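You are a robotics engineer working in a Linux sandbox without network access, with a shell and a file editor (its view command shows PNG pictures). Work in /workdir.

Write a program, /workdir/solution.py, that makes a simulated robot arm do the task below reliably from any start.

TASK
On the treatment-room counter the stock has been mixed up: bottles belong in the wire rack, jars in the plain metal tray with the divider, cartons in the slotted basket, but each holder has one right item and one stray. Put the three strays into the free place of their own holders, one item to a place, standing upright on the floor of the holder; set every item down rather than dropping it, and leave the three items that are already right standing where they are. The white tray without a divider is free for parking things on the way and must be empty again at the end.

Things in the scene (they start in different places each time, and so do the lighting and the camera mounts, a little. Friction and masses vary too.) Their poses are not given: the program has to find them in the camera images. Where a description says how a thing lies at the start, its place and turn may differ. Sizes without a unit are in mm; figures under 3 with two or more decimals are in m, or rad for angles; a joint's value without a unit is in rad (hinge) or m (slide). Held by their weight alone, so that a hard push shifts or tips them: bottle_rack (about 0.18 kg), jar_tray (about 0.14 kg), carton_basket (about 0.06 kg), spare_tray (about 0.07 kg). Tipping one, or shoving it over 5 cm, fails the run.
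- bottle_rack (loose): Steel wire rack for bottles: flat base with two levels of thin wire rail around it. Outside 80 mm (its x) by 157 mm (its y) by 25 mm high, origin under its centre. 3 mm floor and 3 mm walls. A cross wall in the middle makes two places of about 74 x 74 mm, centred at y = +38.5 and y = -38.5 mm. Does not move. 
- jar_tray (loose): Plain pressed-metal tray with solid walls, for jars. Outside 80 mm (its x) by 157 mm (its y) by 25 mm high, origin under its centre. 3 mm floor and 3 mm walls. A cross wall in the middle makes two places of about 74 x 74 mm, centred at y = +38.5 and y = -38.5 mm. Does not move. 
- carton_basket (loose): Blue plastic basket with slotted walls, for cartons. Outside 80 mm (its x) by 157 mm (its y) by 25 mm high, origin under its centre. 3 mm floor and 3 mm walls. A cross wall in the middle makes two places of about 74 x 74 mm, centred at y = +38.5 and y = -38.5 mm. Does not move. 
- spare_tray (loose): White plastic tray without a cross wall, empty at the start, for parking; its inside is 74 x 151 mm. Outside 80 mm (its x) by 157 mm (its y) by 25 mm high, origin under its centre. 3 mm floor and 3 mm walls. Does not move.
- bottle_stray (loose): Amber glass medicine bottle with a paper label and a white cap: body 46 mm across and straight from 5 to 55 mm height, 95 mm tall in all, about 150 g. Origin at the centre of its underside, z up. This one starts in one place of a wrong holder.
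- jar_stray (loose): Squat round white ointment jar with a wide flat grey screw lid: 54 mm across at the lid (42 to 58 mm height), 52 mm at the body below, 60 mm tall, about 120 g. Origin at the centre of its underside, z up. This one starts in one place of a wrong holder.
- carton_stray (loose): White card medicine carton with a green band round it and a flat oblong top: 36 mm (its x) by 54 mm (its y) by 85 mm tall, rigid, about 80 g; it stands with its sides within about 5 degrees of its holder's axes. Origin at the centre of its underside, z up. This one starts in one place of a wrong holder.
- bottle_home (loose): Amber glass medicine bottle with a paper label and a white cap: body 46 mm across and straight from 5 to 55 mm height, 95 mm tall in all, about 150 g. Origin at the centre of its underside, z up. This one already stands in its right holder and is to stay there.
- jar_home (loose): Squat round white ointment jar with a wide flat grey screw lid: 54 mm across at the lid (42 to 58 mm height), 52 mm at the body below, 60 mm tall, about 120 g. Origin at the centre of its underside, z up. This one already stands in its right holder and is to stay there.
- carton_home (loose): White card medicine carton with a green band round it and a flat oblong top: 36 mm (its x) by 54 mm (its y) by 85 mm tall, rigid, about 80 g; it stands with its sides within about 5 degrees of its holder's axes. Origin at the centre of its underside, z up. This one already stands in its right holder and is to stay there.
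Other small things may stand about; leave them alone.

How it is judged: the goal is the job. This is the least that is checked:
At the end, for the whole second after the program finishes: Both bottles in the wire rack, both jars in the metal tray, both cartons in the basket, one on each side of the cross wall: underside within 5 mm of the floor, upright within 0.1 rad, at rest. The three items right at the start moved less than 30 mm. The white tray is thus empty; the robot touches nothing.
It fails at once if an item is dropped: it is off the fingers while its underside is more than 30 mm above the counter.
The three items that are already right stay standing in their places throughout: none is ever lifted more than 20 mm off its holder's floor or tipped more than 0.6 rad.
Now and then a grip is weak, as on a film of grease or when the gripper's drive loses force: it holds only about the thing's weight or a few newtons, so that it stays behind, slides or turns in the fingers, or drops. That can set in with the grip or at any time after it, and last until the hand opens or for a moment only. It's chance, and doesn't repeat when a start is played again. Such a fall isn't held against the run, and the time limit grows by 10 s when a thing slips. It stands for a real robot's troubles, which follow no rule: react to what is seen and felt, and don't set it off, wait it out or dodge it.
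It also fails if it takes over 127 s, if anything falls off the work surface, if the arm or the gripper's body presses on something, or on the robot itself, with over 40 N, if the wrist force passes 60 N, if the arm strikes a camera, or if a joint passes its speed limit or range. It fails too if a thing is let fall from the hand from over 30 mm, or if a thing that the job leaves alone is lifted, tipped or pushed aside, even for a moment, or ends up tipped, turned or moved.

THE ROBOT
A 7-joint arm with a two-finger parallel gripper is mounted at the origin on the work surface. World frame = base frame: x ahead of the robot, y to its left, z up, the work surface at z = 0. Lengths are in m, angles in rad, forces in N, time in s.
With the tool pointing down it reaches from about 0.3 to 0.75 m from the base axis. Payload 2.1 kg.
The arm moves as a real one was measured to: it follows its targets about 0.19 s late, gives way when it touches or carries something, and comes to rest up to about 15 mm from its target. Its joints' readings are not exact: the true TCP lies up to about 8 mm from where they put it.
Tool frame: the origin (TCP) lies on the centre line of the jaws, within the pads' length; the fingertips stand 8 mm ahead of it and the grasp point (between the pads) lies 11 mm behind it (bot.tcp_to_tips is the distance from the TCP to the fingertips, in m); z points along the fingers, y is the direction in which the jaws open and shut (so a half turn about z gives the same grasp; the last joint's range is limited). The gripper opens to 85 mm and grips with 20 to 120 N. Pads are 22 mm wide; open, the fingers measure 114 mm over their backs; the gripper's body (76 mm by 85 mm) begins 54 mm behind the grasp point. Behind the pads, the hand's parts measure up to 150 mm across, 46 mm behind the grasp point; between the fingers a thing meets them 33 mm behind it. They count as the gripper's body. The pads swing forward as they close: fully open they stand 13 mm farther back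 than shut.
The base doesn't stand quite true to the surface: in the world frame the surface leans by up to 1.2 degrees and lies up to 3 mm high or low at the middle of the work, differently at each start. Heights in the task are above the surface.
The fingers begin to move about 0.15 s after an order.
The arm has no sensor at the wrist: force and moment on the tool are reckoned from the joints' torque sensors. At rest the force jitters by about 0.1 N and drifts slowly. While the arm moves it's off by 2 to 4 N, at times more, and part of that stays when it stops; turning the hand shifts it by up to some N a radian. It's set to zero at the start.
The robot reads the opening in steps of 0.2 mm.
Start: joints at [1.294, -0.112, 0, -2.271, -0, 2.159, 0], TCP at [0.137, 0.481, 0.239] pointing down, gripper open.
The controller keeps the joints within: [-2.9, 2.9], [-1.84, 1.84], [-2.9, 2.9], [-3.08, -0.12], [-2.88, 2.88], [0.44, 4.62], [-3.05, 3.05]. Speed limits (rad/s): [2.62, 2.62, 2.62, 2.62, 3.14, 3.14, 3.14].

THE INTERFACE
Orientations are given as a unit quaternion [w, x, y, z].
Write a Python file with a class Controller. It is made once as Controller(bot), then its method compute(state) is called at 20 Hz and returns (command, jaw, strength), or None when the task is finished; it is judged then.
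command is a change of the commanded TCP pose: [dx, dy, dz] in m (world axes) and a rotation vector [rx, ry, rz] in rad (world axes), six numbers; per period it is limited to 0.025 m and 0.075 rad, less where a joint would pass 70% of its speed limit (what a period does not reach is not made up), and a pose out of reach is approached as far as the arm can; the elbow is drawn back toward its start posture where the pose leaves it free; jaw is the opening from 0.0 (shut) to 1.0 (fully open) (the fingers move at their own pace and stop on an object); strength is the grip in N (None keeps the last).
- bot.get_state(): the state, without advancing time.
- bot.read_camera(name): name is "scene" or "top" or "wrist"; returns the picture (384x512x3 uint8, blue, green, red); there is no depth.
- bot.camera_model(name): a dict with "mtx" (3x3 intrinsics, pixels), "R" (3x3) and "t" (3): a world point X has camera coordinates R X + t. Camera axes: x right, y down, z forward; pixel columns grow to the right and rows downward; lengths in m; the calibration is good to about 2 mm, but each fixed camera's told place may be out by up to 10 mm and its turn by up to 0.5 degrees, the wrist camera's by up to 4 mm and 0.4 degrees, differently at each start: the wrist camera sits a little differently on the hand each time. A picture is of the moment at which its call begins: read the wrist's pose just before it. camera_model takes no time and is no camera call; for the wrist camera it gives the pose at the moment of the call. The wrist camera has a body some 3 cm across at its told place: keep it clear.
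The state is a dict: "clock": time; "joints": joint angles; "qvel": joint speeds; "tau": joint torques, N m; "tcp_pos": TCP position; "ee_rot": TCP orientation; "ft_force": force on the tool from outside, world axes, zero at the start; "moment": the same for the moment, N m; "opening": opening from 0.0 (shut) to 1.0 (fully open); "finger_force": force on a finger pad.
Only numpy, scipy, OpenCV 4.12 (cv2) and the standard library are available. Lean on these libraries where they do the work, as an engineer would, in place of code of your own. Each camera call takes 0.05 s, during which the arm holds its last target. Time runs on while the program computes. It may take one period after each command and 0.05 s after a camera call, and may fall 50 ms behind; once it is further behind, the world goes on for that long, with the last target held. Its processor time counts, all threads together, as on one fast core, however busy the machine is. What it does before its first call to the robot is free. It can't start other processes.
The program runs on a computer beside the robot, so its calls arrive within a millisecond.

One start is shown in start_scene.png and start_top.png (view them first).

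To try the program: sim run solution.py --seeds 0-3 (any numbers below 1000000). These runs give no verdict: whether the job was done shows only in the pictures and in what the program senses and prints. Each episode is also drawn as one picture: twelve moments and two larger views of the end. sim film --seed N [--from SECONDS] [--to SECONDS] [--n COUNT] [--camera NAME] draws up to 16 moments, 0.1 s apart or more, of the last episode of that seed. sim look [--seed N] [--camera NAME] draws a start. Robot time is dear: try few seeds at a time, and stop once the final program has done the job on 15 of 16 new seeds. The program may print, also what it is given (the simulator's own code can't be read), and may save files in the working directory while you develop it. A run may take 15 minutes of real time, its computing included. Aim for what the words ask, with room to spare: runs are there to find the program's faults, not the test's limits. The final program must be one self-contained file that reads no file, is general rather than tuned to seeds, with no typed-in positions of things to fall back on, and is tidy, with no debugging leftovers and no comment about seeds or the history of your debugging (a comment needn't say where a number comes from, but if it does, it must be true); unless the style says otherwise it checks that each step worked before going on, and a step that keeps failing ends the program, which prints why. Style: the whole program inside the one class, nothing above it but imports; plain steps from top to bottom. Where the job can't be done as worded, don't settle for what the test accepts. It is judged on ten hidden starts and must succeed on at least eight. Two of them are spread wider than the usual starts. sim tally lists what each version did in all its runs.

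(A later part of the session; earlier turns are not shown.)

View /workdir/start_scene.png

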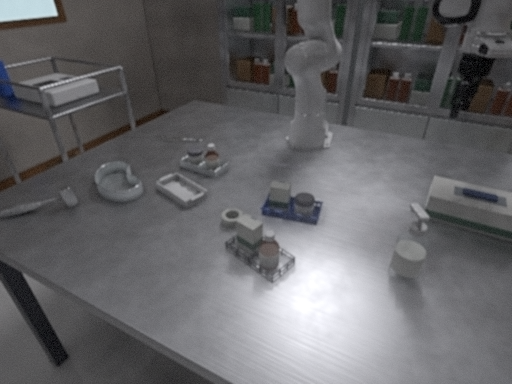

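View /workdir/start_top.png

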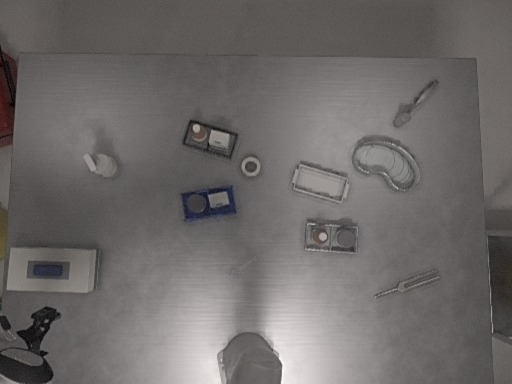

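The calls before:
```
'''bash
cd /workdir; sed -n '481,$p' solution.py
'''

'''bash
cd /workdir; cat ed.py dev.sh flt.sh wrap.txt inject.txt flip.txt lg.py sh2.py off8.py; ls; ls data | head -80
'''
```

```text

    def place_pose(self, holder, side):
        offset, yaw = side * self.PLACE_OFFSET, holder.pose[3]
        return holder.pose + [-np.sin(yaw) * offset, np.cos(yaw) * offset, self.FLOOR, 0]

    @staticmethod
    def in_frame(points, pose):
        cos, sin = np.cos(pose[3]), np.sin(pose[3])
        return (points - pose[:2]) @ [[cos, -sin], [sin, cos]]

    @staticmethod
    def down(heading):
        """The tool pointing down with its x axis along the heading; the camera trails it."""
        return Rotation.from_euler("xz", [np.pi, heading])

    def heading(self, turn=None):
        jaws = (self.turn if turn is None else turn).apply([0, 1, 0])
        return np.arctan2(jaws[0], -jaws[1])

    @staticmethod
    def headings(pose):
        """The headings that put the jaws along the pose's x axis and suit the last joint."""
        bearing = np.arctan2(pose[1], pose[0])
        options = pose[3] + np.pi * (np.arange(-3, 3) + 0.5)
        return [heading for heading in options if abs(heading - bearing) < 2.65 and abs(heading) < 2.9]

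    def nearest_heading(self, pose):
        return min(self.headings(pose), key=lambda heading: abs(heading - self.heading()))

    def heading_for(self, pose):
        """The least turn, but at the sides of the work the camera stays on the inner side."""
        if abs(pose[1]) > 0.22:
            return max(self.headings(pose), key=lambda heading: np.sin(heading) * pose[1])
        return self.nearest_heading(pose)

    def clearance(self, points, item):
        """The distance from points on the plan to the nearest item other than this one."""
        return np.min([np.linalg.norm(points - other.pose[:2], axis=-1) - self.RADIUS[other.kind]
                       for other in self.items if other is not item], axis=0)

    def choose_grip(self, item):
        """Turn the jaws so that the fingers keep clear of the other items; square to the holder if that does."""
        turns = np.radians([0, 90] if item.kind == "carton" else np.arange(-90, 90, 10))
        reach = 0.05 * np.c_[np.cos(item.pose[3] + turns), np.sin(item.pose[3] + turns)]
        room = np.minimum(self.clearance(item.pose[:2] + reach, item), self.clearance(item.pose[:2] - reach, item))
        item.grip_turn = turns[np.argmax(np.minimum(room, 0.025) - 0.004 * abs(turns))]
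        item.width = self.CARTON_LENGTH if item.kind == "carton" and item.grip_turn else self.GRIP_WIDTH[item.kind]
        return item.pose + [0, 0, 0, item.grip_turn]

    @staticmethod
    def curve(controls, shares):
        """Points of cubic Bezier curves, from their four control points."""
        s = shares[:, None]
        return np.hstack([(1 - s) ** 3, 3 * s * (1 - s) ** 2, 3 * s * s * (1 - s), s ** 3]) @ controls

    def room_at(self, points, item):
        """The gaps from the item, if it were at these points, to holders, clutter and other items."""
        cells = np.round((points - self.PLAN_ORIGIN) / self.CELL).astype(int)
        cells = tuple(np.moveaxis(np.clip(cells, 0, np.subtract(self.PLAN_SHAPE, 1)), -1, 0))
        return np.array([self.to_holder[cells], self.to_clutter[cells], self.clearance(points, item)]) - self.RADIUS[item.kind]

    def is_bare(self, position, item):
        return np.all(self.room_at(position[:2], item) > [0.012, 0.025, 0.03])

    def plan_route(self, item, start, place):
        """A carrying height and two control points for the way to the place.

        The way keeps over bare counter as far as it can, and is low if nothing
        stands in it, so that an item that slips does little harm.
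        """
        start, goal, radius = start[:2], place[:2], self.RADIUS[item.kind]
        angles = np.radians(np.arange(0, 360, 30))
        pulls = np.vstack([length * np.c_[np.cos(angles), np.sin(angles)] for length in (0.06, 0.13, 0.22)])
        controls = np.array([[start, start + out, goal + back, goal] for out in pulls for back in pulls])
        points = self.curve(controls, np.linspace(0, 1, 50))
        strides = np.diff(points, axis=1)
        lengths = np.linalg.norm(strides, axis=2)
        bends = abs(np.diff(np.unwrap(np.arctan2(strides[..., 1], strides[..., 0]), axis=1), axis=1))
        points = points[:, 1:]
        to_holder, to_clutter, to_item = self.room_at(points, item)

        hazard = sum(weight * np.clip(0.5 - room / 0.02, 0, 1) for weight, room in ((3, to_holder), (5, to_clutter), (5, to_item)))
        cost = np.sum(lengths * (1 + hazard), axis=1) + 0.03 * bends.sum(axis=1) + 0.3 * bends.max(axis=1)
        reach = np.linalg.norm(points, axis=2)
        ends = np.array([start, goal])
        widest = max(0.25, abs(ends[:, 1]).max() + 0.02)
        farthest = max(0.72, np.linalg.norm(ends, axis=1).max() + 0.01)
        cost += 10 * np.any((reach < 0.33) | (reach > farthest) | (abs(points[..., 1]) > widest), axis=1)

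        # Near its ends the way need only draw away from the neighbours.
        needed = np.min([self.clearance(end, item) - radius - 0.003 + 0.25 * np.linalg.norm(points - end, axis=2)
                         for end in ends], axis=0)
        low = (item.tilt.magnitude() == 0) & np.all((to_item > np.minimum(needed, 0.03)) & (to_clutter > 0.008), axis=1)
        best = np.argmin(cost + 0.5 * ~low)
        print("route", low[best], round(cost[best], 2), round(lengths[best].sum(), 2), round(float(np.linalg.norm(goal - start)), 2))  # DEV
        return self.LOW_CARRY if low[best] else self.HIGH_CARRY, controls[best, 1:3]

    # ------------------------------------------------------------------ motion

    def start_motion(self):
        self.position = np.array(self.state["tcp_pos"])
        self.turn = Rotation.from_quat(self.state["ee_rot"], scalar_first=True)
        self.trail = [(self.position, self.turn)] * 8

    def command(self, position, turn, correct=True):
        """One period's step to the given pose, plus a slow correction of the arm's offset.

        The arm lags, so an offset along the direction of travel is left alone.
        """
        self.trail = self.trail[1:] + [(self.position, self.turn)]
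        step = np.r_[position - self.position, (turn * self.turn.inv()).as_rotvec()]
        self.position, self.turn = position, turn
        if correct:
            (first, first_turn), (due, due_turn) = self.trail[0], self.trail[-4]
            actual = Rotation.from_quat(self.state["ee_rot"], scalar_first=True)
            errors = (due - self.state["tcp_pos"], (due_turn * actual.inv()).as_rotvec())
            travels = (position - first, (turn * first_turn.inv()).as_rotvec())
            for k, (error, travel, still) in enumerate(zip(errors, travels, (0.002, 0.01))):
                step[3 * k:3 * k + 3] += 0.13 * (error - travel * (travel @ error) / (travel @ travel + still ** 2))
        return step, self.jaw, self.GRIP_FORCE

    def move(self, position, turn, speed=0.4, via=None, until=None, correct=True):
        """A smooth move, straight or bent by two control points; True if until() cut it short."""
        controls = np.linspace(self.position, position, 4)
        if via is not None:
            controls[1:3, :2] = via
        start_turn = self.turn
        twist = np.array([0, 0, self.heading(turn) - self.heading()])
        tilt = ((Rotation.from_rotvec(twist) * start_turn).inv() * turn).as_rotvec()
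        angle = np.hypot(np.linalg.norm(twist), 1.5 * np.linalg.norm(tilt))
        ease = lambda count: (lambda s: s * s * (3 - 2 * s))(np.linspace(0, 1, count + 1))
        trial = self.curve(controls, ease(40))
        top_speed, top_acceleration = (40 ** n * np.linalg.norm(np.diff(trial, n, axis=0), axis=1).max() for n in (1, 2))
        duration = max(top_speed / speed, np.sqrt(top_acceleration / 0.8), angle / 0.9, np.sqrt(2 * angle))
        shares = ease(int(duration / self.PERIOD) + 1)[1:]
        for share, point in zip(shares, self.curve(controls, shares)):
            if until and until():
                return True
            yield self.command(point, Rotation.from_rotvec(share * twist) * start_turn * Rotation.from_rotvec(share * tilt), correct)
        return False

    def settle(self, tolerance, until=None):
        """Wait up to 2 s for the arm to come to rest near its target; True if until() cut it short."""
        for count in range(40):
            if until and until():
                return True
            error = np.linalg.norm((self.state["tcp_pos"] - self.position) * [1, 1, 0.5])
            if count > 2 and error < tolerance and self.speed() < 0.008 + 3 * min(tolerance, 0.004):
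                break
            yield self.command(self.position, self.turn)
        return False

    def speed(self):
        way = np.linalg.norm(self.state["tcp_pos"] - self.last_state["tcp_pos"])
        return way / (self.state["clock"] - self.last_state["clock"])

    def gap(self):
        return self.state["opening"] * self.FULL_OPENING

    def set_jaw(self, opening):
        """Order an opening and wait until the fingers stop."""
        self.jaw, gaps = opening, []
        while len(gaps) < 7 or (np.ptp(gaps[-3:]) > 0.0003 and len(gaps) < 50):
            yield self.command(self.position, self.turn, correct=False)
            gaps.append(self.gap())

    def look(self):
        """A wrist view, taken once the arm is still."""
        yield from self.settle(0.02)
        return self.wrist_view()

    def look_at(self, pose, heading, beyond=0.0):
        hover = pose[:3] + [beyond * np.cos(heading), beyond * np.sin(heading), self.HOVER]
        yield from self.move(hover, self.down(heading))
        return (yield from self.look())

    # ------------------------------------------------------------------ top camera

    @staticmethod
    def project(camera, points):
        pixels = points @ (camera["mtx"] @ camera["R"]).T + camera["mtx"] @ camera["t"]
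        return (pixels[..., :2] / pixels[..., 2:]).astype(np.float32)

    @staticmethod
    def edges(image, blur):
        """The log-colour gradient (du, dv) of a picture, and its products du du, du dv, dv dv."""
        log = cv2.GaussianBlur(np.log(np.float32(image) + 15), (0, 0), blur)
        du, dv = (cv2.Sobel(log, cv2.CV_32F, k, 1 - k, scale=1 / 8) for k in (1, 0))
        parts = [cv2.transform(part, np.full((1, 3), 1 / 3)) for part in (du, dv, du * du, du * dv, dv * dv)]
        return cv2.merge(parts[:2]), cv2.merge(parts[2:])

    def plan_points(self):
        return self.PLAN_ORIGIN + self.CELL * np.moveaxis(np.indices(self.PLAN_SHAPE), 0, -1)

    def plan_edges(self):
        """Gradient products of the top picture, averaged against noise and resampled to the plan."""
        image = np.mean([self.bot.read_camera("top") for _ in range(3)], axis=0, dtype=np.float32)
        points = np.dstack([self.plan_points(), np.full(self.PLAN_SHAPE, self.RIM)])
        pixels = self.project(self.bot.camera_model("top"), points)
        plan = cv2.remap(image, pixels, None, cv2.INTER_CUBIC, borderMode=cv2.BORDER_REPLICATE)
        return cv2.split(cv2.GaussianBlur(self.edges(np.maximum(plan, 0), 0.6)[1], (0, 0), 0.7))

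    def find_holders_from_above(self, plan_edges):
        """Poses of rectangles of the holders' size, the likeliest first."""
        yy, xy, xx = plan_edges
        strength = xx + yy + 0.028 ** 2
        best, yaws = np.zeros(self.PLAN_SHAPE), np.zeros(self.PLAN_SHAPE)
        window = (np.moveaxis(np.indices((61, 61)), 0, -1) - 30) * self.CELL
        for yaw in np.radians(np.arange(-90, 90, 4)):
            aligned = np.float32(((xx - yy) * np.cos(2 * yaw) + 2 * xy * np.sin(2 * yaw)) / strength)
            x, y = np.moveaxis(self.in_frame(window, np.array([0, 0, 0, yaw])), -1, 0)
            walls = []
            for sign, across, along, offset, half in ((1, x, y, 0.0385, 0.075), (-1, y, x, 0.077, 0.037)):
                for side in (1, -1):
                    kernel = np.clip(1 - abs(across - side * offset) / self.CELL, 0, 1) * (abs(along) < half)
                    walls.append(cv2.filter2D(aligned, -1, np.float32(sign * kernel / kernel.sum())))
            walls = np.maximum(walls, 0)
            score = (walls.mean(axis=0) + np.prod(walls + 0.02, axis=0) ** 0.25) / 2
            yaws[score > best] = yaw
            best = np.maximum(best, score)

        points = self.plan_points()
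        reach = np.linalg.norm(points, axis=2)
        best[(reach < 0.28) | (reach > 0.78)] = 0
        poses, scores = [], []
        for _ in range(6):
            cell = np.unravel_index(best.argmax(), best.shape)
            poses.append(np.r_[points[cell], 0, yaws[cell]])
            scores.append(best[cell])
            best[np.all(abs(self.in_frame(points, poses[-1])) < [0.075, 0.14], axis=2)] = 0

        # The holders stand as a group, so four rectangles far apart are less likely to be they.
        def merit(group):
            width = max(np.linalg.norm(poses[a][:2] - poses[b][:2]) for a in group for b in group)
            return sum(scores[k] for k in group) - 1.5 * max(width - 0.56, 0)

        group = max(itertools.combinations(range(6), 4), key=merit)
        return [poses[k] for k in sorted(range(6), key=lambda k: k not in group)]

    def distance_to(self, mask):
        return self.CELL * cv2.distanceTransform(np.uint8(~mask), cv2.DIST_L2, 5)

    def map_holders(self):
        points = self.plan_points()
        inside = [np.all(abs(self.in_frame(points, holder.pose)) < [0.04, 0.08], axis=2) for holder in self.holders]
        self.to_holder = self.distance_to(np.any(inside, axis=0))

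    def map_clutter(self, plan_edges):
        """Clutter is whatever has sharp edges and is neither a holder nor a thin shadow line."""
        sharp = (plan_edges[0] + plan_edges[2] > 0.06 ** 2) & (self.to_holder > 0.028)
        self.to_clutter = self.distance_to(cv2.morphologyEx(np.uint8(sharp), cv2.MORPH_OPEN, np.ones((3, 3))) > 0)

    # ------------------------------------------------------------------ wrist camera

    @staticmethod
    def make_outlines():
        """Edge models. A row holds a point; its tangent; the normal of the face that must be
        turned to the camera for it to show (zero: always); its quarter of the outline; and
        its shade: 1 if the inner side is the lighter, -1 if the darker, 0 if either.
        With each go points on the thing's top at which there should be no edge."""
        def line(start, end, quarter=0, shade=0, step=0.004, normal=(0, 0, 0)):
            start, way = np.array(start), np.subtract(end, start)
            count = int(np.linalg.norm(way) / step)
            return [[*(start + way * (k + 0.5) / count), *(way / np.linalg.norm(way)), *normal, quarter, shade]
                    for k in range(count)]

        def oblong(x, y, z, shade=0, step=0.005, face=None):
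            corners = [(x, y, z), (-x, y, z), (-x, -y, z), (x, -y, z)]
            normals = [(1, 0, 0), (0, 1, 0), (-1, 0, 0), (0, -1, 0)] if face == "side" else [(0, 0, face or 0)] * 4
            return [row for k in range(4) for row in line(corners[k - 1], corners[k], k, shade, step, normals[k])]

        def ring(radius, z, count, shade=0, face=None):
            angles = (np.arange(count) + 0.5) * 2 * np.pi / count
            return [[radius * c, radius * s, z, -s, c, 0, *((c, s, 0) if face == "side" else (0, 0, face or 0)), 4 * k // count, shade]
                    for k, (c, s) in enumerate(zip(np.cos(angles), np.sin(angles)))]

        def flanks(*corners):
            return [row for (r0, z0), (r1, z1) in zip(corners, corners[1:]) for side in (1, -1)
                    for row in line((0, side * r0, z0), (0, side * r1, z1), step=0.003, normal=(-1, 0, -0.6))]

        def centred(rows, height):
            return np.array(rows) - height / 2 * np.eye(11)[2]

        pads = [row for k, y in enumerate((0.043, -0.043)) for row in
                line((-0.007, y, -0.005), (0.008, y, -0.005), k, step=0.0012)
                + line((0.011, y, -0.009), (0.011, y, -0.035), k + 2, step=0.002)
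                + line((-0.009, 1.02 * y, -0.005), (-0.009, 1.14 * y, -0.005), k, step=0.0005)]
        ribs = [row for c, s in zip(np.cos(np.arange(20) * np.pi / 10), np.sin(np.arange(20) * np.pi / 10))
                for row in line((0.027 * c, 0.027 * s, 0.044), (0.027 * c, 0.027 * s, 0.057), normal=(c, s, 0))]
        cross_wire = (line((0.033, 0.0015, 0.025), (-0.033, 0.0015, 0.025), 1, -1)
                      + line((-0.033, -0.0015, 0.025), (0.033, -0.0015, 0.025), 3, -1))
        outlines = {
            "pads": pads,
            "tray": oblong(0.040, 0.0785, 0.025, 1) + oblong(0.037, 0.0755, 0.025, -1),
            "rack": oblong(0.040, 0.0785, 0.025, -1, step=0.003) + cross_wire,
            "basket": oblong(0.0425, 0.0785, 0.025) + oblong(0.037, 0.0755, 0.025, -1),
            "bottle": ring(0.0108, 0.095, 40) + ring(0.0225, 0.054, 32),
            "jar": ring(0.0265, 0.058, 56) + ring(0.027, 0.042, 28, face="side"),
            "carton": oblong(0.018, 0.027, 0.085, step=0.003),
            "whole bottle": centred(
                flanks((0.023, 0.004), (0.023, 0.056), (0.012, 0.074)) + flanks((0.011, 0.079), (0.011, 0.095))
                + ring(0.022, 0.001, 24, face="side") + ring(0.022, 0.001, 24, face=-1)
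                + ring(0.023, 0.012, 32, 1, "side") + ring(0.023, 0.0455, 32, -1, "side")
                + ring(0.011, 0.079, 16, 1, "side") + ring(0.011, 0.095, 16, face="side") + ring(0.011, 0.095, 24, face=1), 0.095),
            "whole jar": centred(
                flanks((0.026, 0.003), (0.026, 0.042)) + flanks((0.027, 0.042), (0.027, 0.058)) + ribs
                + ring(0.025, 0.001, 28, face="side") + ring(0.025, 0.001, 28, face=-1)
                + ring(0.026, 0.011, 24, face="side") + ring(0.026, 0.033, 24, face="side")
                + ring(0.027, 0.042, 48, -1, "side") + ring(0.0265, 0.058, 28, face="side") + ring(0.0265, 0.058, 40, face=1), 0.060),
            "whole carton": centred(
                [row for x in (1, -1) for y in (1, -1) for normal in ((x, 0, 0), (0, y, 0)) for row in
                 line((0.018 * x, 0.027 * y, 0), (0.018 * x, 0.027 * y, 0.085), step=0.006, normal=normal)]
                + oblong(0.018, 0.027, 0.0, face="side") + oblong(0.018, 0.027, 0.0, face=-1)
                + oblong(0.018, 0.027, 0.019, -1, 0.004, "side") + oblong(0.018, 0.027, 0.041, 1, 0.004, "side")
                + oblong(0.018, 0.027, 0.085, face="side") + oblong(0.018, 0.027, 0.085, face=1), 0.085),
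            "tones of bottle": centred(ring(0.023, 0.020, 12, 1, "side") + ring(0.023, 0.038, 12, 1, "side")
                                       + ring(0.023, 0.052, 12, -1, "side") + ring(0.017, 0.067, 12, -1, "side"), 0.095),
            "tones of jar": centred(ring(0.026, 0.016, 12, 1, "side") + ring(0.026, 0.028, 12, 1, "side") + ring(0.015, 0.0, 6, 1, -1)
                                    + ring(0.027, 0.050, 24, -1, "side"), 0.060),
            "tones of carton": centred([row for z, shade in ((0.010, 1), (0.030, -1), (0.055, 1))
                                        for row in oblong(0.018, 0.027, z, shade, 0.011, "side")], 0.085),
        }
        plain_faces = {
            "bottle": ring(0.006, 0.095, 8),
            "jar": ring(0.020, 0.060, 20) + ring(0.010, 0.060, 8),
            "carton": oblong(0.008, 0.023, 0.085, step=0.003),
        }
        return {name: (np.array(rows), np.array(plain_faces.get(name, []))) for name, rows in outlines.items()}

    def wrist_view(self):
        """A wrist picture with its camera model, the hand's pose and its edges at two scales."""
        state, camera = self.bot.get_state(), self.bot.camera_model("wrist")
        image = self.bot.read_camera("wrist")
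        return {**camera, "t": camera["t"] + self.camera_shift, "image": image,
                "tcp": state["tcp_pos"], "turn": Rotation.from_quat(state["ee_rot"], scalar_first=True),
                "fine": self.edges(image, 0.5), "coarse": self.edges(image, 1.2)}

    def calibrate_wrist_camera(self):
        """Correct the camera's told place so that the open pads show where they really are."""
        view = self.wrist_view()
        in_tool = {**view, "R": view["R"] @ view["turn"].as_matrix(), "t": view["R"] @ view["tcp"] + view["t"]}
        shift, score = self.fit(in_tool, "pads", np.zeros(4), 0.006, rise=0.006)
        print("shift", np.round(shift * 1000, 1), round(score, 2))  # DEV
        if score > 0.4:
            self.camera_shift = in_tool["R"] @ shift[:3]

    @staticmethod
    def placed(points, poses):
        """The points of a model at each of the poses: (poses, points, 3). A pose may go on with pitch and roll."""
        angles = np.pad(poses[:, 3:], ((0, 0), (0, 6 - poses.shape[1])))
        return points @ Rotation.from_euler("ZYZ", angles).as_matrix().transpose(0, 2, 1) + poses[:, None, :3]

    def sample(self, view, image, points, poses):
        """The image's channels at a model's points in each of the poses: (channels, poses, points)."""
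        angles = np.pad(poses[:, 3:], ((0, 0), (0, 6 - poses.shape[1])))
        frames = np.dstack([Rotation.from_euler("ZYZ", angles).as_matrix(), poses[:, :3] + view["R"].T @ view["t"]])
        matrices = np.float32(view["mtx"] @ view["R"] @ frames).transpose(1, 0, 2)
        u, v, depth = matrices @ np.float32(np.vstack([points.T, np.ones(len(points))]))
        return cv2.split(cv2.remap(image, u / depth, v / depth, cv2.INTER_LINEAR))

    def facing(self, view, rows, poses, least=0.0):
        """The rows of a model whose faces are turned to the camera, at the poses' mean."""
        middle = poses.mean(axis=0)[None]
        sight = -view["R"].T @ view["t"] - self.placed(rows[:, :3], middle)[0]
        normals = self.placed(rows[:, 6:9], middle)[0] - middle[:, :3]
        return rows[np.sum(normals * sight, axis=1) >= least * np.linalg.norm(sight, axis=1)]

    def match(self, view, scale, name, poses):
        """How well the picture's edges follow the outline at each pose: overall, and in its worst quarter."""
        outline, plain = (rows[::{"fine": 1, "coarse": 2, "rough": 3}[scale]] for rows in self.outlines[name])
        outline = self.facing(view, outline, poses)
        middle = poses.mean(axis=0)[None]
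        points = self.placed(outline[:, :3], middle)[0]
        ahead = self.placed(outline[:, :3] + 0.001 * outline[:, 3:6], middle)[0]
        tangent = self.project(view, ahead) - self.project(view, points)
        tu, tv = (tangent / np.linalg.norm(tangent, axis=1, keepdims=True)).T
        (du, dv), (uu, uv, vv) = (self.sample(view, part, outline[:, :3], poses) for part in view[scale])
        along = abs(uu * tu * tu + 2 * uv * tu * tv + vv * tv * tv)
        quality = (np.sqrt(abs(uu + vv - along)) - np.sqrt(along)) / (np.sqrt(uu + vv) + 0.025)
        quality[(du * tv - dv * tu) * np.float32(outline[:, 10]) < 0] = 0
        if len(plain):
            uu, _, vv = self.sample(view, view[scale][1], plain[:, :3], poses)
            steepness = np.sqrt(uu + vv)
            quality -= np.maximum(steepness / (steepness + 0.025) - 0.35, 0).mean(axis=1, keepdims=True)
        quarters = np.float32(outline[:, 9:10] == np.arange(4))
        return quality.mean(axis=1), (quality @ (quarters / np.maximum(quarters.sum(axis=0), 1))).min(axis=1)

    def fit(self, view, name, guess, reach, rise=0.0, swing=0.0):
        """The pose near the guess that fits the outline best, and its score."""
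        def lattice(centre, steps, counts):
            return centre + steps * (np.indices(2 * counts + 1).T.reshape(-1, 4) - counts)

        spans = np.array([reach, reach, rise, swing])
        steps = np.array([0.002, 0.002, 0.006, 0.03])
        poses = lattice(guess, steps, np.round(spans / steps).astype(int))
        overall, worst = np.hstack([self.match(view, "coarse", name, batch)
                                    for batch in np.array_split(poses, len(poses) // 10000 + 1)])
        poses = poses[np.argsort(-overall - 0.4 * worst)[:16]]
        for scale in 0.4 * 0.7 ** np.arange(7):
            poses = np.vstack([lattice(pose, scale * steps, (spans > 0).astype(int)) for pose in poses])
            overall, worst = self.match(view, "fine", name, poses)
            best = np.argsort(-overall)[:4]
            poses = poses[best]
        return poses[0], 0.7 * overall[best[0]] + 0.3 * worst[best[0]]

    def fit_fallen(self, views, item, centre, reach):
        """The item's centre, yaw, pitch and roll within reach that fit all the views best, and the score."""
        name, boxy = "whole " + item.kind, item.kind == "carton"
        views = [self.without_others(view, item) for view in views]
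        points = self.outlines[name][0][:, :3]

        def resting_height(poses):
            return centre[2] + poses[:, 2] - self.placed(points[::3], poses)[..., 2].min(axis=1)

        def score(poses, scale):
            return np.mean([self.match(view, scale, name, poses)[0] + 0.2 * self.contrast(view, item.kind, poses)
                            for view in views], axis=0) - 0.3 * np.linalg.norm(poses[:, :2] - centre[:2], axis=1)

        offsets = np.arange(-reach, reach, 0.005 if reach > 0.1 else 0.004)
        cells = centre[:2] + np.array([offset for offset in itertools.product(offsets, offsets) if np.hypot(*offset) < reach])
        spots = np.c_[cells, np.full(len(cells), centre[2] + self.RIM), np.zeros(len(cells))]
        uu, _, vv = self.sample(views[0], views[0]["rough"][1], points[::8], spots)
        _, to_clutter, to_item = self.room_at(cells, item) + self.RADIUS[item.kind]
        cells = cells[(np.sqrt(uu + vv).max(axis=1) > 0.03) & (to_clutter > 0.008) & (to_item > 0.012)]
        print("    cells", len(cells))  # DEV
        if not len(cells):
            return np.r_[centre, 0, 0], 0.0
        attitudes = [(yaw, pitch, 0) for pitch in (0, 180) for yaw in range(0, 180 if boxy else 1, 12)]
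        attitudes += [(yaw, pitch, roll) for pitch, step in ((30, 30), (65, 15), (90, 12), (110, 15))
                      for yaw in range(0, 360, step) for roll in (0, 90)[:1 + boxy]]
        starts = []
        for attitude in np.radians(attitudes):
            poses = np.c_[cells, np.tile([0, *attitude], (len(cells), 1))]
            poses[:, 2] = resting_height(poses[:1])
            scores = score(poses, "rough")
            starts.append((scores.max() + 0.05 * (attitude[1] in (0, np.pi)), poses[scores.argmax()]))

        # Refine the best starts by random steps. Things rest on the counter, and mostly stand or lie flat.
        random, fits = np.random.default_rng(0), []
        for _, pose in sorted(starts, key=lambda start: -start[0])[:10]:
            leaning = pose[4] not in (0, np.pi / 2, np.pi)
            spread = np.array([0.003, 0.003, 0.004, 0.1, 0.12 * leaning, 0.1 * (boxy and leaning)])
            for step in range(12):
                poses = pose + np.vstack([np.zeros(6), random.normal(size=(100, 6))]) * spread * 0.8 ** step
                raised = abs(poses[:, 2] - resting_height(poses))
                scores = score(poses, "coarse" if step < 5 else "fine") - 3 * np.maximum(raised - 0.003, 0) - 0.03 * leaning
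                pose = poses[scores.argmax()]
            fits.append((pose, scores.max()))
        print("    fits", [(np.round(np.degrees(p[3:])).astype(int).tolist(), round(float(v), 2)) for p, v in sorted(fits, key=lambda fit: -fit[1])[:6]])  # DEV
        return max(fits, key=lambda fit: fit[1])

    def contrast(self, view, kind, poses):
        """From -1 to 1: how much lighter the item's light parts are than its dark ones, at each pose."""
        tones = self.facing(view, self.outlines["tones of " + kind][0], poses, 0.4)
        light = tones[:, 10] > 0
        if light.all() or not light.any():
            return 0.6
        values, = self.sample(view, view["lightness"], tones[:, :3], poses)
        return np.clip((values[:, light].mean(axis=1) - values[:, ~light].mean(axis=1)) / 0.45, -1, 1)

    def without_others(self, view, item):
        """The view's edges at three scales, blanked where the other items stand."""
        keep = np.ones(view["image"].shape[:2], np.float32)
        for other in self.items:
            if other is not item:
                middle = other.pose + [0, 0, self.HEIGHT[other.kind] / 2, 0]
                pixels = self.project(view, self.placed(self.outlines["whole " + other.kind][0][:, :3], middle[None])[0])
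                cv2.fillConvexPoly(keep, cv2.convexHull(np.int32(pixels)), 0)
        keep = cv2.erode(keep, np.ones((7, 7)))[..., None]
        scales = {"fine": view["fine"], "coarse": view["coarse"], "rough": self.edges(view["image"], 1.8)}
        return {**view, **{scale: [part * keep for part in parts] for scale, parts in scales.items()},
                "lightness": np.log(np.float32(view["image"].min(axis=2)) + 15)}

    def find_in_place(self, view, kind, place):
        """Fit an item to a holder's place; a carton may stand either way round."""
        if kind != "carton":
            return self.fit(view, kind, place, 0.014)
        lengthwise, crosswise = (self.fit(view, kind, place + [0, 0, 0, yaw], 0.018, swing=0.12) for yaw in (0, np.pi / 2))
        return crosswise if crosswise[1] > lengthwise[1] + 0.1 else lengthwise
```

```text
s=open('solution.py').read()
def between(a,b,new):
    global s
    i=s.index(a); j=s.index(b,i) if b else len(s); s=s[:i]+new+s[j:]
def rep(a,b):
    global s
    assert s.count(a)==1,(a,s.count(a)); s=s.replace(a,b)
def save(): open('solution.py','w').write(s)
cat solution.py wrap.txt $2 > dev.py; sim run dev.py --seeds $1 | cut -c1-220
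grep -v 'holder \|^    shift\|route\|drawn\|printed' o.txt | awk '/  slide/{if($2>4||$6<45)print;next}1'


import pickle, time
Base = Controller
class Spy:
    def __init__(s, bot): s.bot=bot; s.pics=[]
    def __getattr__(s, n): return getattr(s.bot, n)
    def read_camera(s, n):
        st=s.bot.get_state(); m=s.bot.camera_model(n); im=s.bot.read_camera(n); s.pics.append((n,st,m,im)); return im
class Controller(Base):
    def __init__(s, bot):
        s.log=[]; super().__init__(Spy(bot))
    def compute(s, st):
        try: r=super().compute(st)
        except Exception:
            import traceback; print(traceback.format_exc()); r=None
        s.log.append((dict(st), s.position, r))
        if r is None or (st['clock']>124 and not hasattr(s,'saved')):
            s.saved=1; f='data/r_%d.pkl'%(time.time()*100%1e7); print(f); pickle.dump((s.bot.pics,s.log),open(f,'wb'))
        return r

Inner = Controller
class Controller(Inner):
    def carry(s, item, place, height, via):
        g=super().carry(item, place, height, via)
        rng=np.random.default_rng(int(s.middle[0]*1e6)); kind=KINDS[rng.integers(len(KINDS))]
        drop=item.kind==kind and not hasattr(s,'done'); k=0; p0=s.position[:2]
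        at=rng.uniform(0.03,0.8)*np.linalg.norm(place[:2]-p0)
        while True:
            try: c=next(g)
            except StopIteration as e: return e.value
            if drop and np.linalg.norm(s.state['tcp_pos'][:2]-p0)>at:
                if k==0: print('INJECT',item.kind,round(s.state['clock'],1),height); s.done=1
                k+=1
                if k<4: c=(c[0],(item.width+0.008)/0.085,c[2])
            yield c

Inner = Controller
class Controller(Inner):
    def transfer(s, item, target, side):
        if item.kind=='jar' and not hasattr(s,'done'):
            s.done=1; yield from s.sight(item); yield from s.grip_top(item); item.holder=None
            yield from s.lift(item,item.pose,0.125); spot=s.clear_spot(item)
            yield from s.move(spot[:3]+[0,0,.165],s.down(spot[3])); yield from s.settle(.004); yield from s.lower(item,spot[2]+.039); yield from s.let_go(item)
            sl=lambda h,w: s.down(h)*Rotation.from_euler('y',w*np.pi/4); al=np.array([np.cos(spot[3]),np.sin(spot[3]),0])
            # mirror the jar so that the stand-up motion leaves it on its lid
            item.tilt=Rotation.from_euler('x',np.pi); item.pose=spot+[0,0,.06,0]
            yield from s.turn_over(item,sl(spot[3],-1),sl(spot[3],1),spot,al)
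            yield from s.search(item,near=True); ax=item.tilt.apply([0,0,1]); item.pose[:3]+=.06*ax; item.tilt=Rotation.from_euler('z',np.pi)*item.tilt
            yield from s.turn_over(item,sl(np.arctan2(-ax[1],-ax[0]),-1),sl(spot[3],1),spot,np.array([0,0,1.]))
            print('FLIPPED',s.state['clock']); yield from s.search(item); print(item.tilt.magnitude())
            if item.tilt.magnitude()>1: print((yield from s.stand_up(item))); yield from s.search(item); print(item.tilt.magnitude())
            raise s.Failed('test over')
        yield from super().transfer(item,target,side)
import pickle,sys,numpy as np
np.set_printoptions(precision=1,suppress=True,linewidth=170)
pics,log=pickle.load(open(sys.argv[1],'rb'))
t0,t1=float(sys.argv[2]),float(sys.argv[3])
for st,p,r in [l for l in log if t0<=l[0]['clock']<=t1][::int(sys.argv[4])]:
    print('%.2f'%st['clock'],p*1000,(st['tcp_pos']-p)*1000,st['ft_force'],'%.1f %.1f'%(st['opening']*85,st['finger_force']),r and round(r[1],2))
import pickle,sys,cv2,numpy as np
ims=[]
for a in sys.argv[1:]:
    f,*ts=a.split(':'); pics,log=pickle.load(open(f'data/r_{f}.pkl','rb'))
    for t in ts:
        p=min([p for p in pics if p[0]=='wrist'],key=lambda p:abs(p[1]['clock']-float(t)))
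        im=cv2.resize(p[3][30:350,156:356],None,fx=2,fy=2,interpolation=cv2.INTER_CUBIC); cv2.putText(im,'%s %.1f'%(f,p[1]['clock']),(5,20),0,.6,(0,255,255),2); ims.append(im)
while len(ims)%4: ims.append(ims[0]*0)
cv2.imwrite('v1.png',np.vstack([np.hstack(ims[i:i+4]) for i in range(0,len(ims),4)]))
import pickle,glob,cv2,numpy as np,time,sys
from types import SimpleNamespace as N
from solution import Controller
class B:
    def camera_model(s,n): return s.cam
    def get_state(s): return s.st
    def read_camera(s,n): return s.im
rows=[]
for f in sorted(glob.glob('data/f_*')):
    cases,mid,slope=pickle.load(open(f,'rb'))
    for (kind,last,others,shift),pics in cases:
        b=B(); c=Controller(b); c.to_holder=c.to_clutter=np.ones(c.PLAN_SHAPE); c.middle,c.slope,c.camera_shift=mid,slope,shift
        it=N(kind=kind); c.items=[N(kind=k,pose=p) for k,p in others]+[it]; V=[]
        for n,b.st,b.cam,b.im in pics: V.append(c.wrist_view())
        t=time.process_time(); print(kind)
        p,s=c.fit_fallen(V[:1],it,c.on_counter(last),0.18); p,s=c.fit_fallen(V[1:],it,c.on_counter(p[:4]),0.024); print(np.round(p,3),round(s,2),round(time.process_time()-t,1))
        o=c.outlines['whole '+kind][0]; P=c.placed(o[:,:3],p[None])[0]; Nn=c.placed(o[:,6:9],p[None])[0]-p[:3]; row=[]
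        for k,v in enumerate(V):
            if k==0: row.append(cv2.resize(v['image'],(400,300))); continue
            big=cv2.resize(v['image'],None,fx=2,fy=2,interpolation=cv2.INTER_CUBIC)
            for q in c.project(v,P[np.sum(Nn*(-v['R'].T@v['t']-P),1)>=0]): cv2.circle(big,tuple(int(round(x)) for x in q*2+.5),1,(0,0,255),-1)
            u=c.project(v,p[:3])*2; row.append(cv2.getRectSubPix(big,(250,300),(float(u[0]),float(u[1]))))
        rows.append(np.hstack(row))
if len(rows)%2: rows.append(rows[0]*0)
cv2.imwrite('v1.png',np.vstack([np.hstack(rows[i:i+2]) for i in range(0,len(rows),2)]))
coarse.py
collect.txt
data
dev.py
dev.sh
ed.py
fine.py
fing.py
flip.txt
flt.sh
i2.txt
inject.txt
lg.py
looks
o.txt
off.py
off2.py
off3.py
off4.py
off5.py
off6.py
off7.py
off8.py
pics
probe.py
probe2.py
sh2.py
sh3.py
show.py
solution.py
start_scene.png
start_top.png
v1.png
v1.py
v2.png
v2.py
wrap.txt
f_2561389.pkl
f_2561794.pkl
f_2562350.pkl
p2_1799223693669977433.pkl
p2_1799223695171209640.pkl
p2_1799223695751353655.pkl
probe_1799223383846868582.pkl
r_224163.pkl
r_224164.pkl
r_224584.pkl
r_224586.pkl
r_224588.pkl
r_2473743.pkl
r_2474548.pkl
r_2477665.pkl
r_2478724.pkl
r_2482501.pkl
r_2483086.pkl
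r_2485493.pkl
r_2490289.pkl
r_2532875.pkl
r_2533042.pkl
r_2535931.pkl
r_2536341.pkl
r_2561389.pkl
r_2561794.pkl
r_2562350.pkl
r_2594548.pkl
r_2607446.pkl
r_2617608.pkl
r_2647584.pkl
r_2657963.pkl
r_2672502.pkl
r_2673051.pkl
r_2673588.pkl
r_2674538.pkl
r_2683080.pkl
r_2688198.pkl
r_2688384.pkl
```

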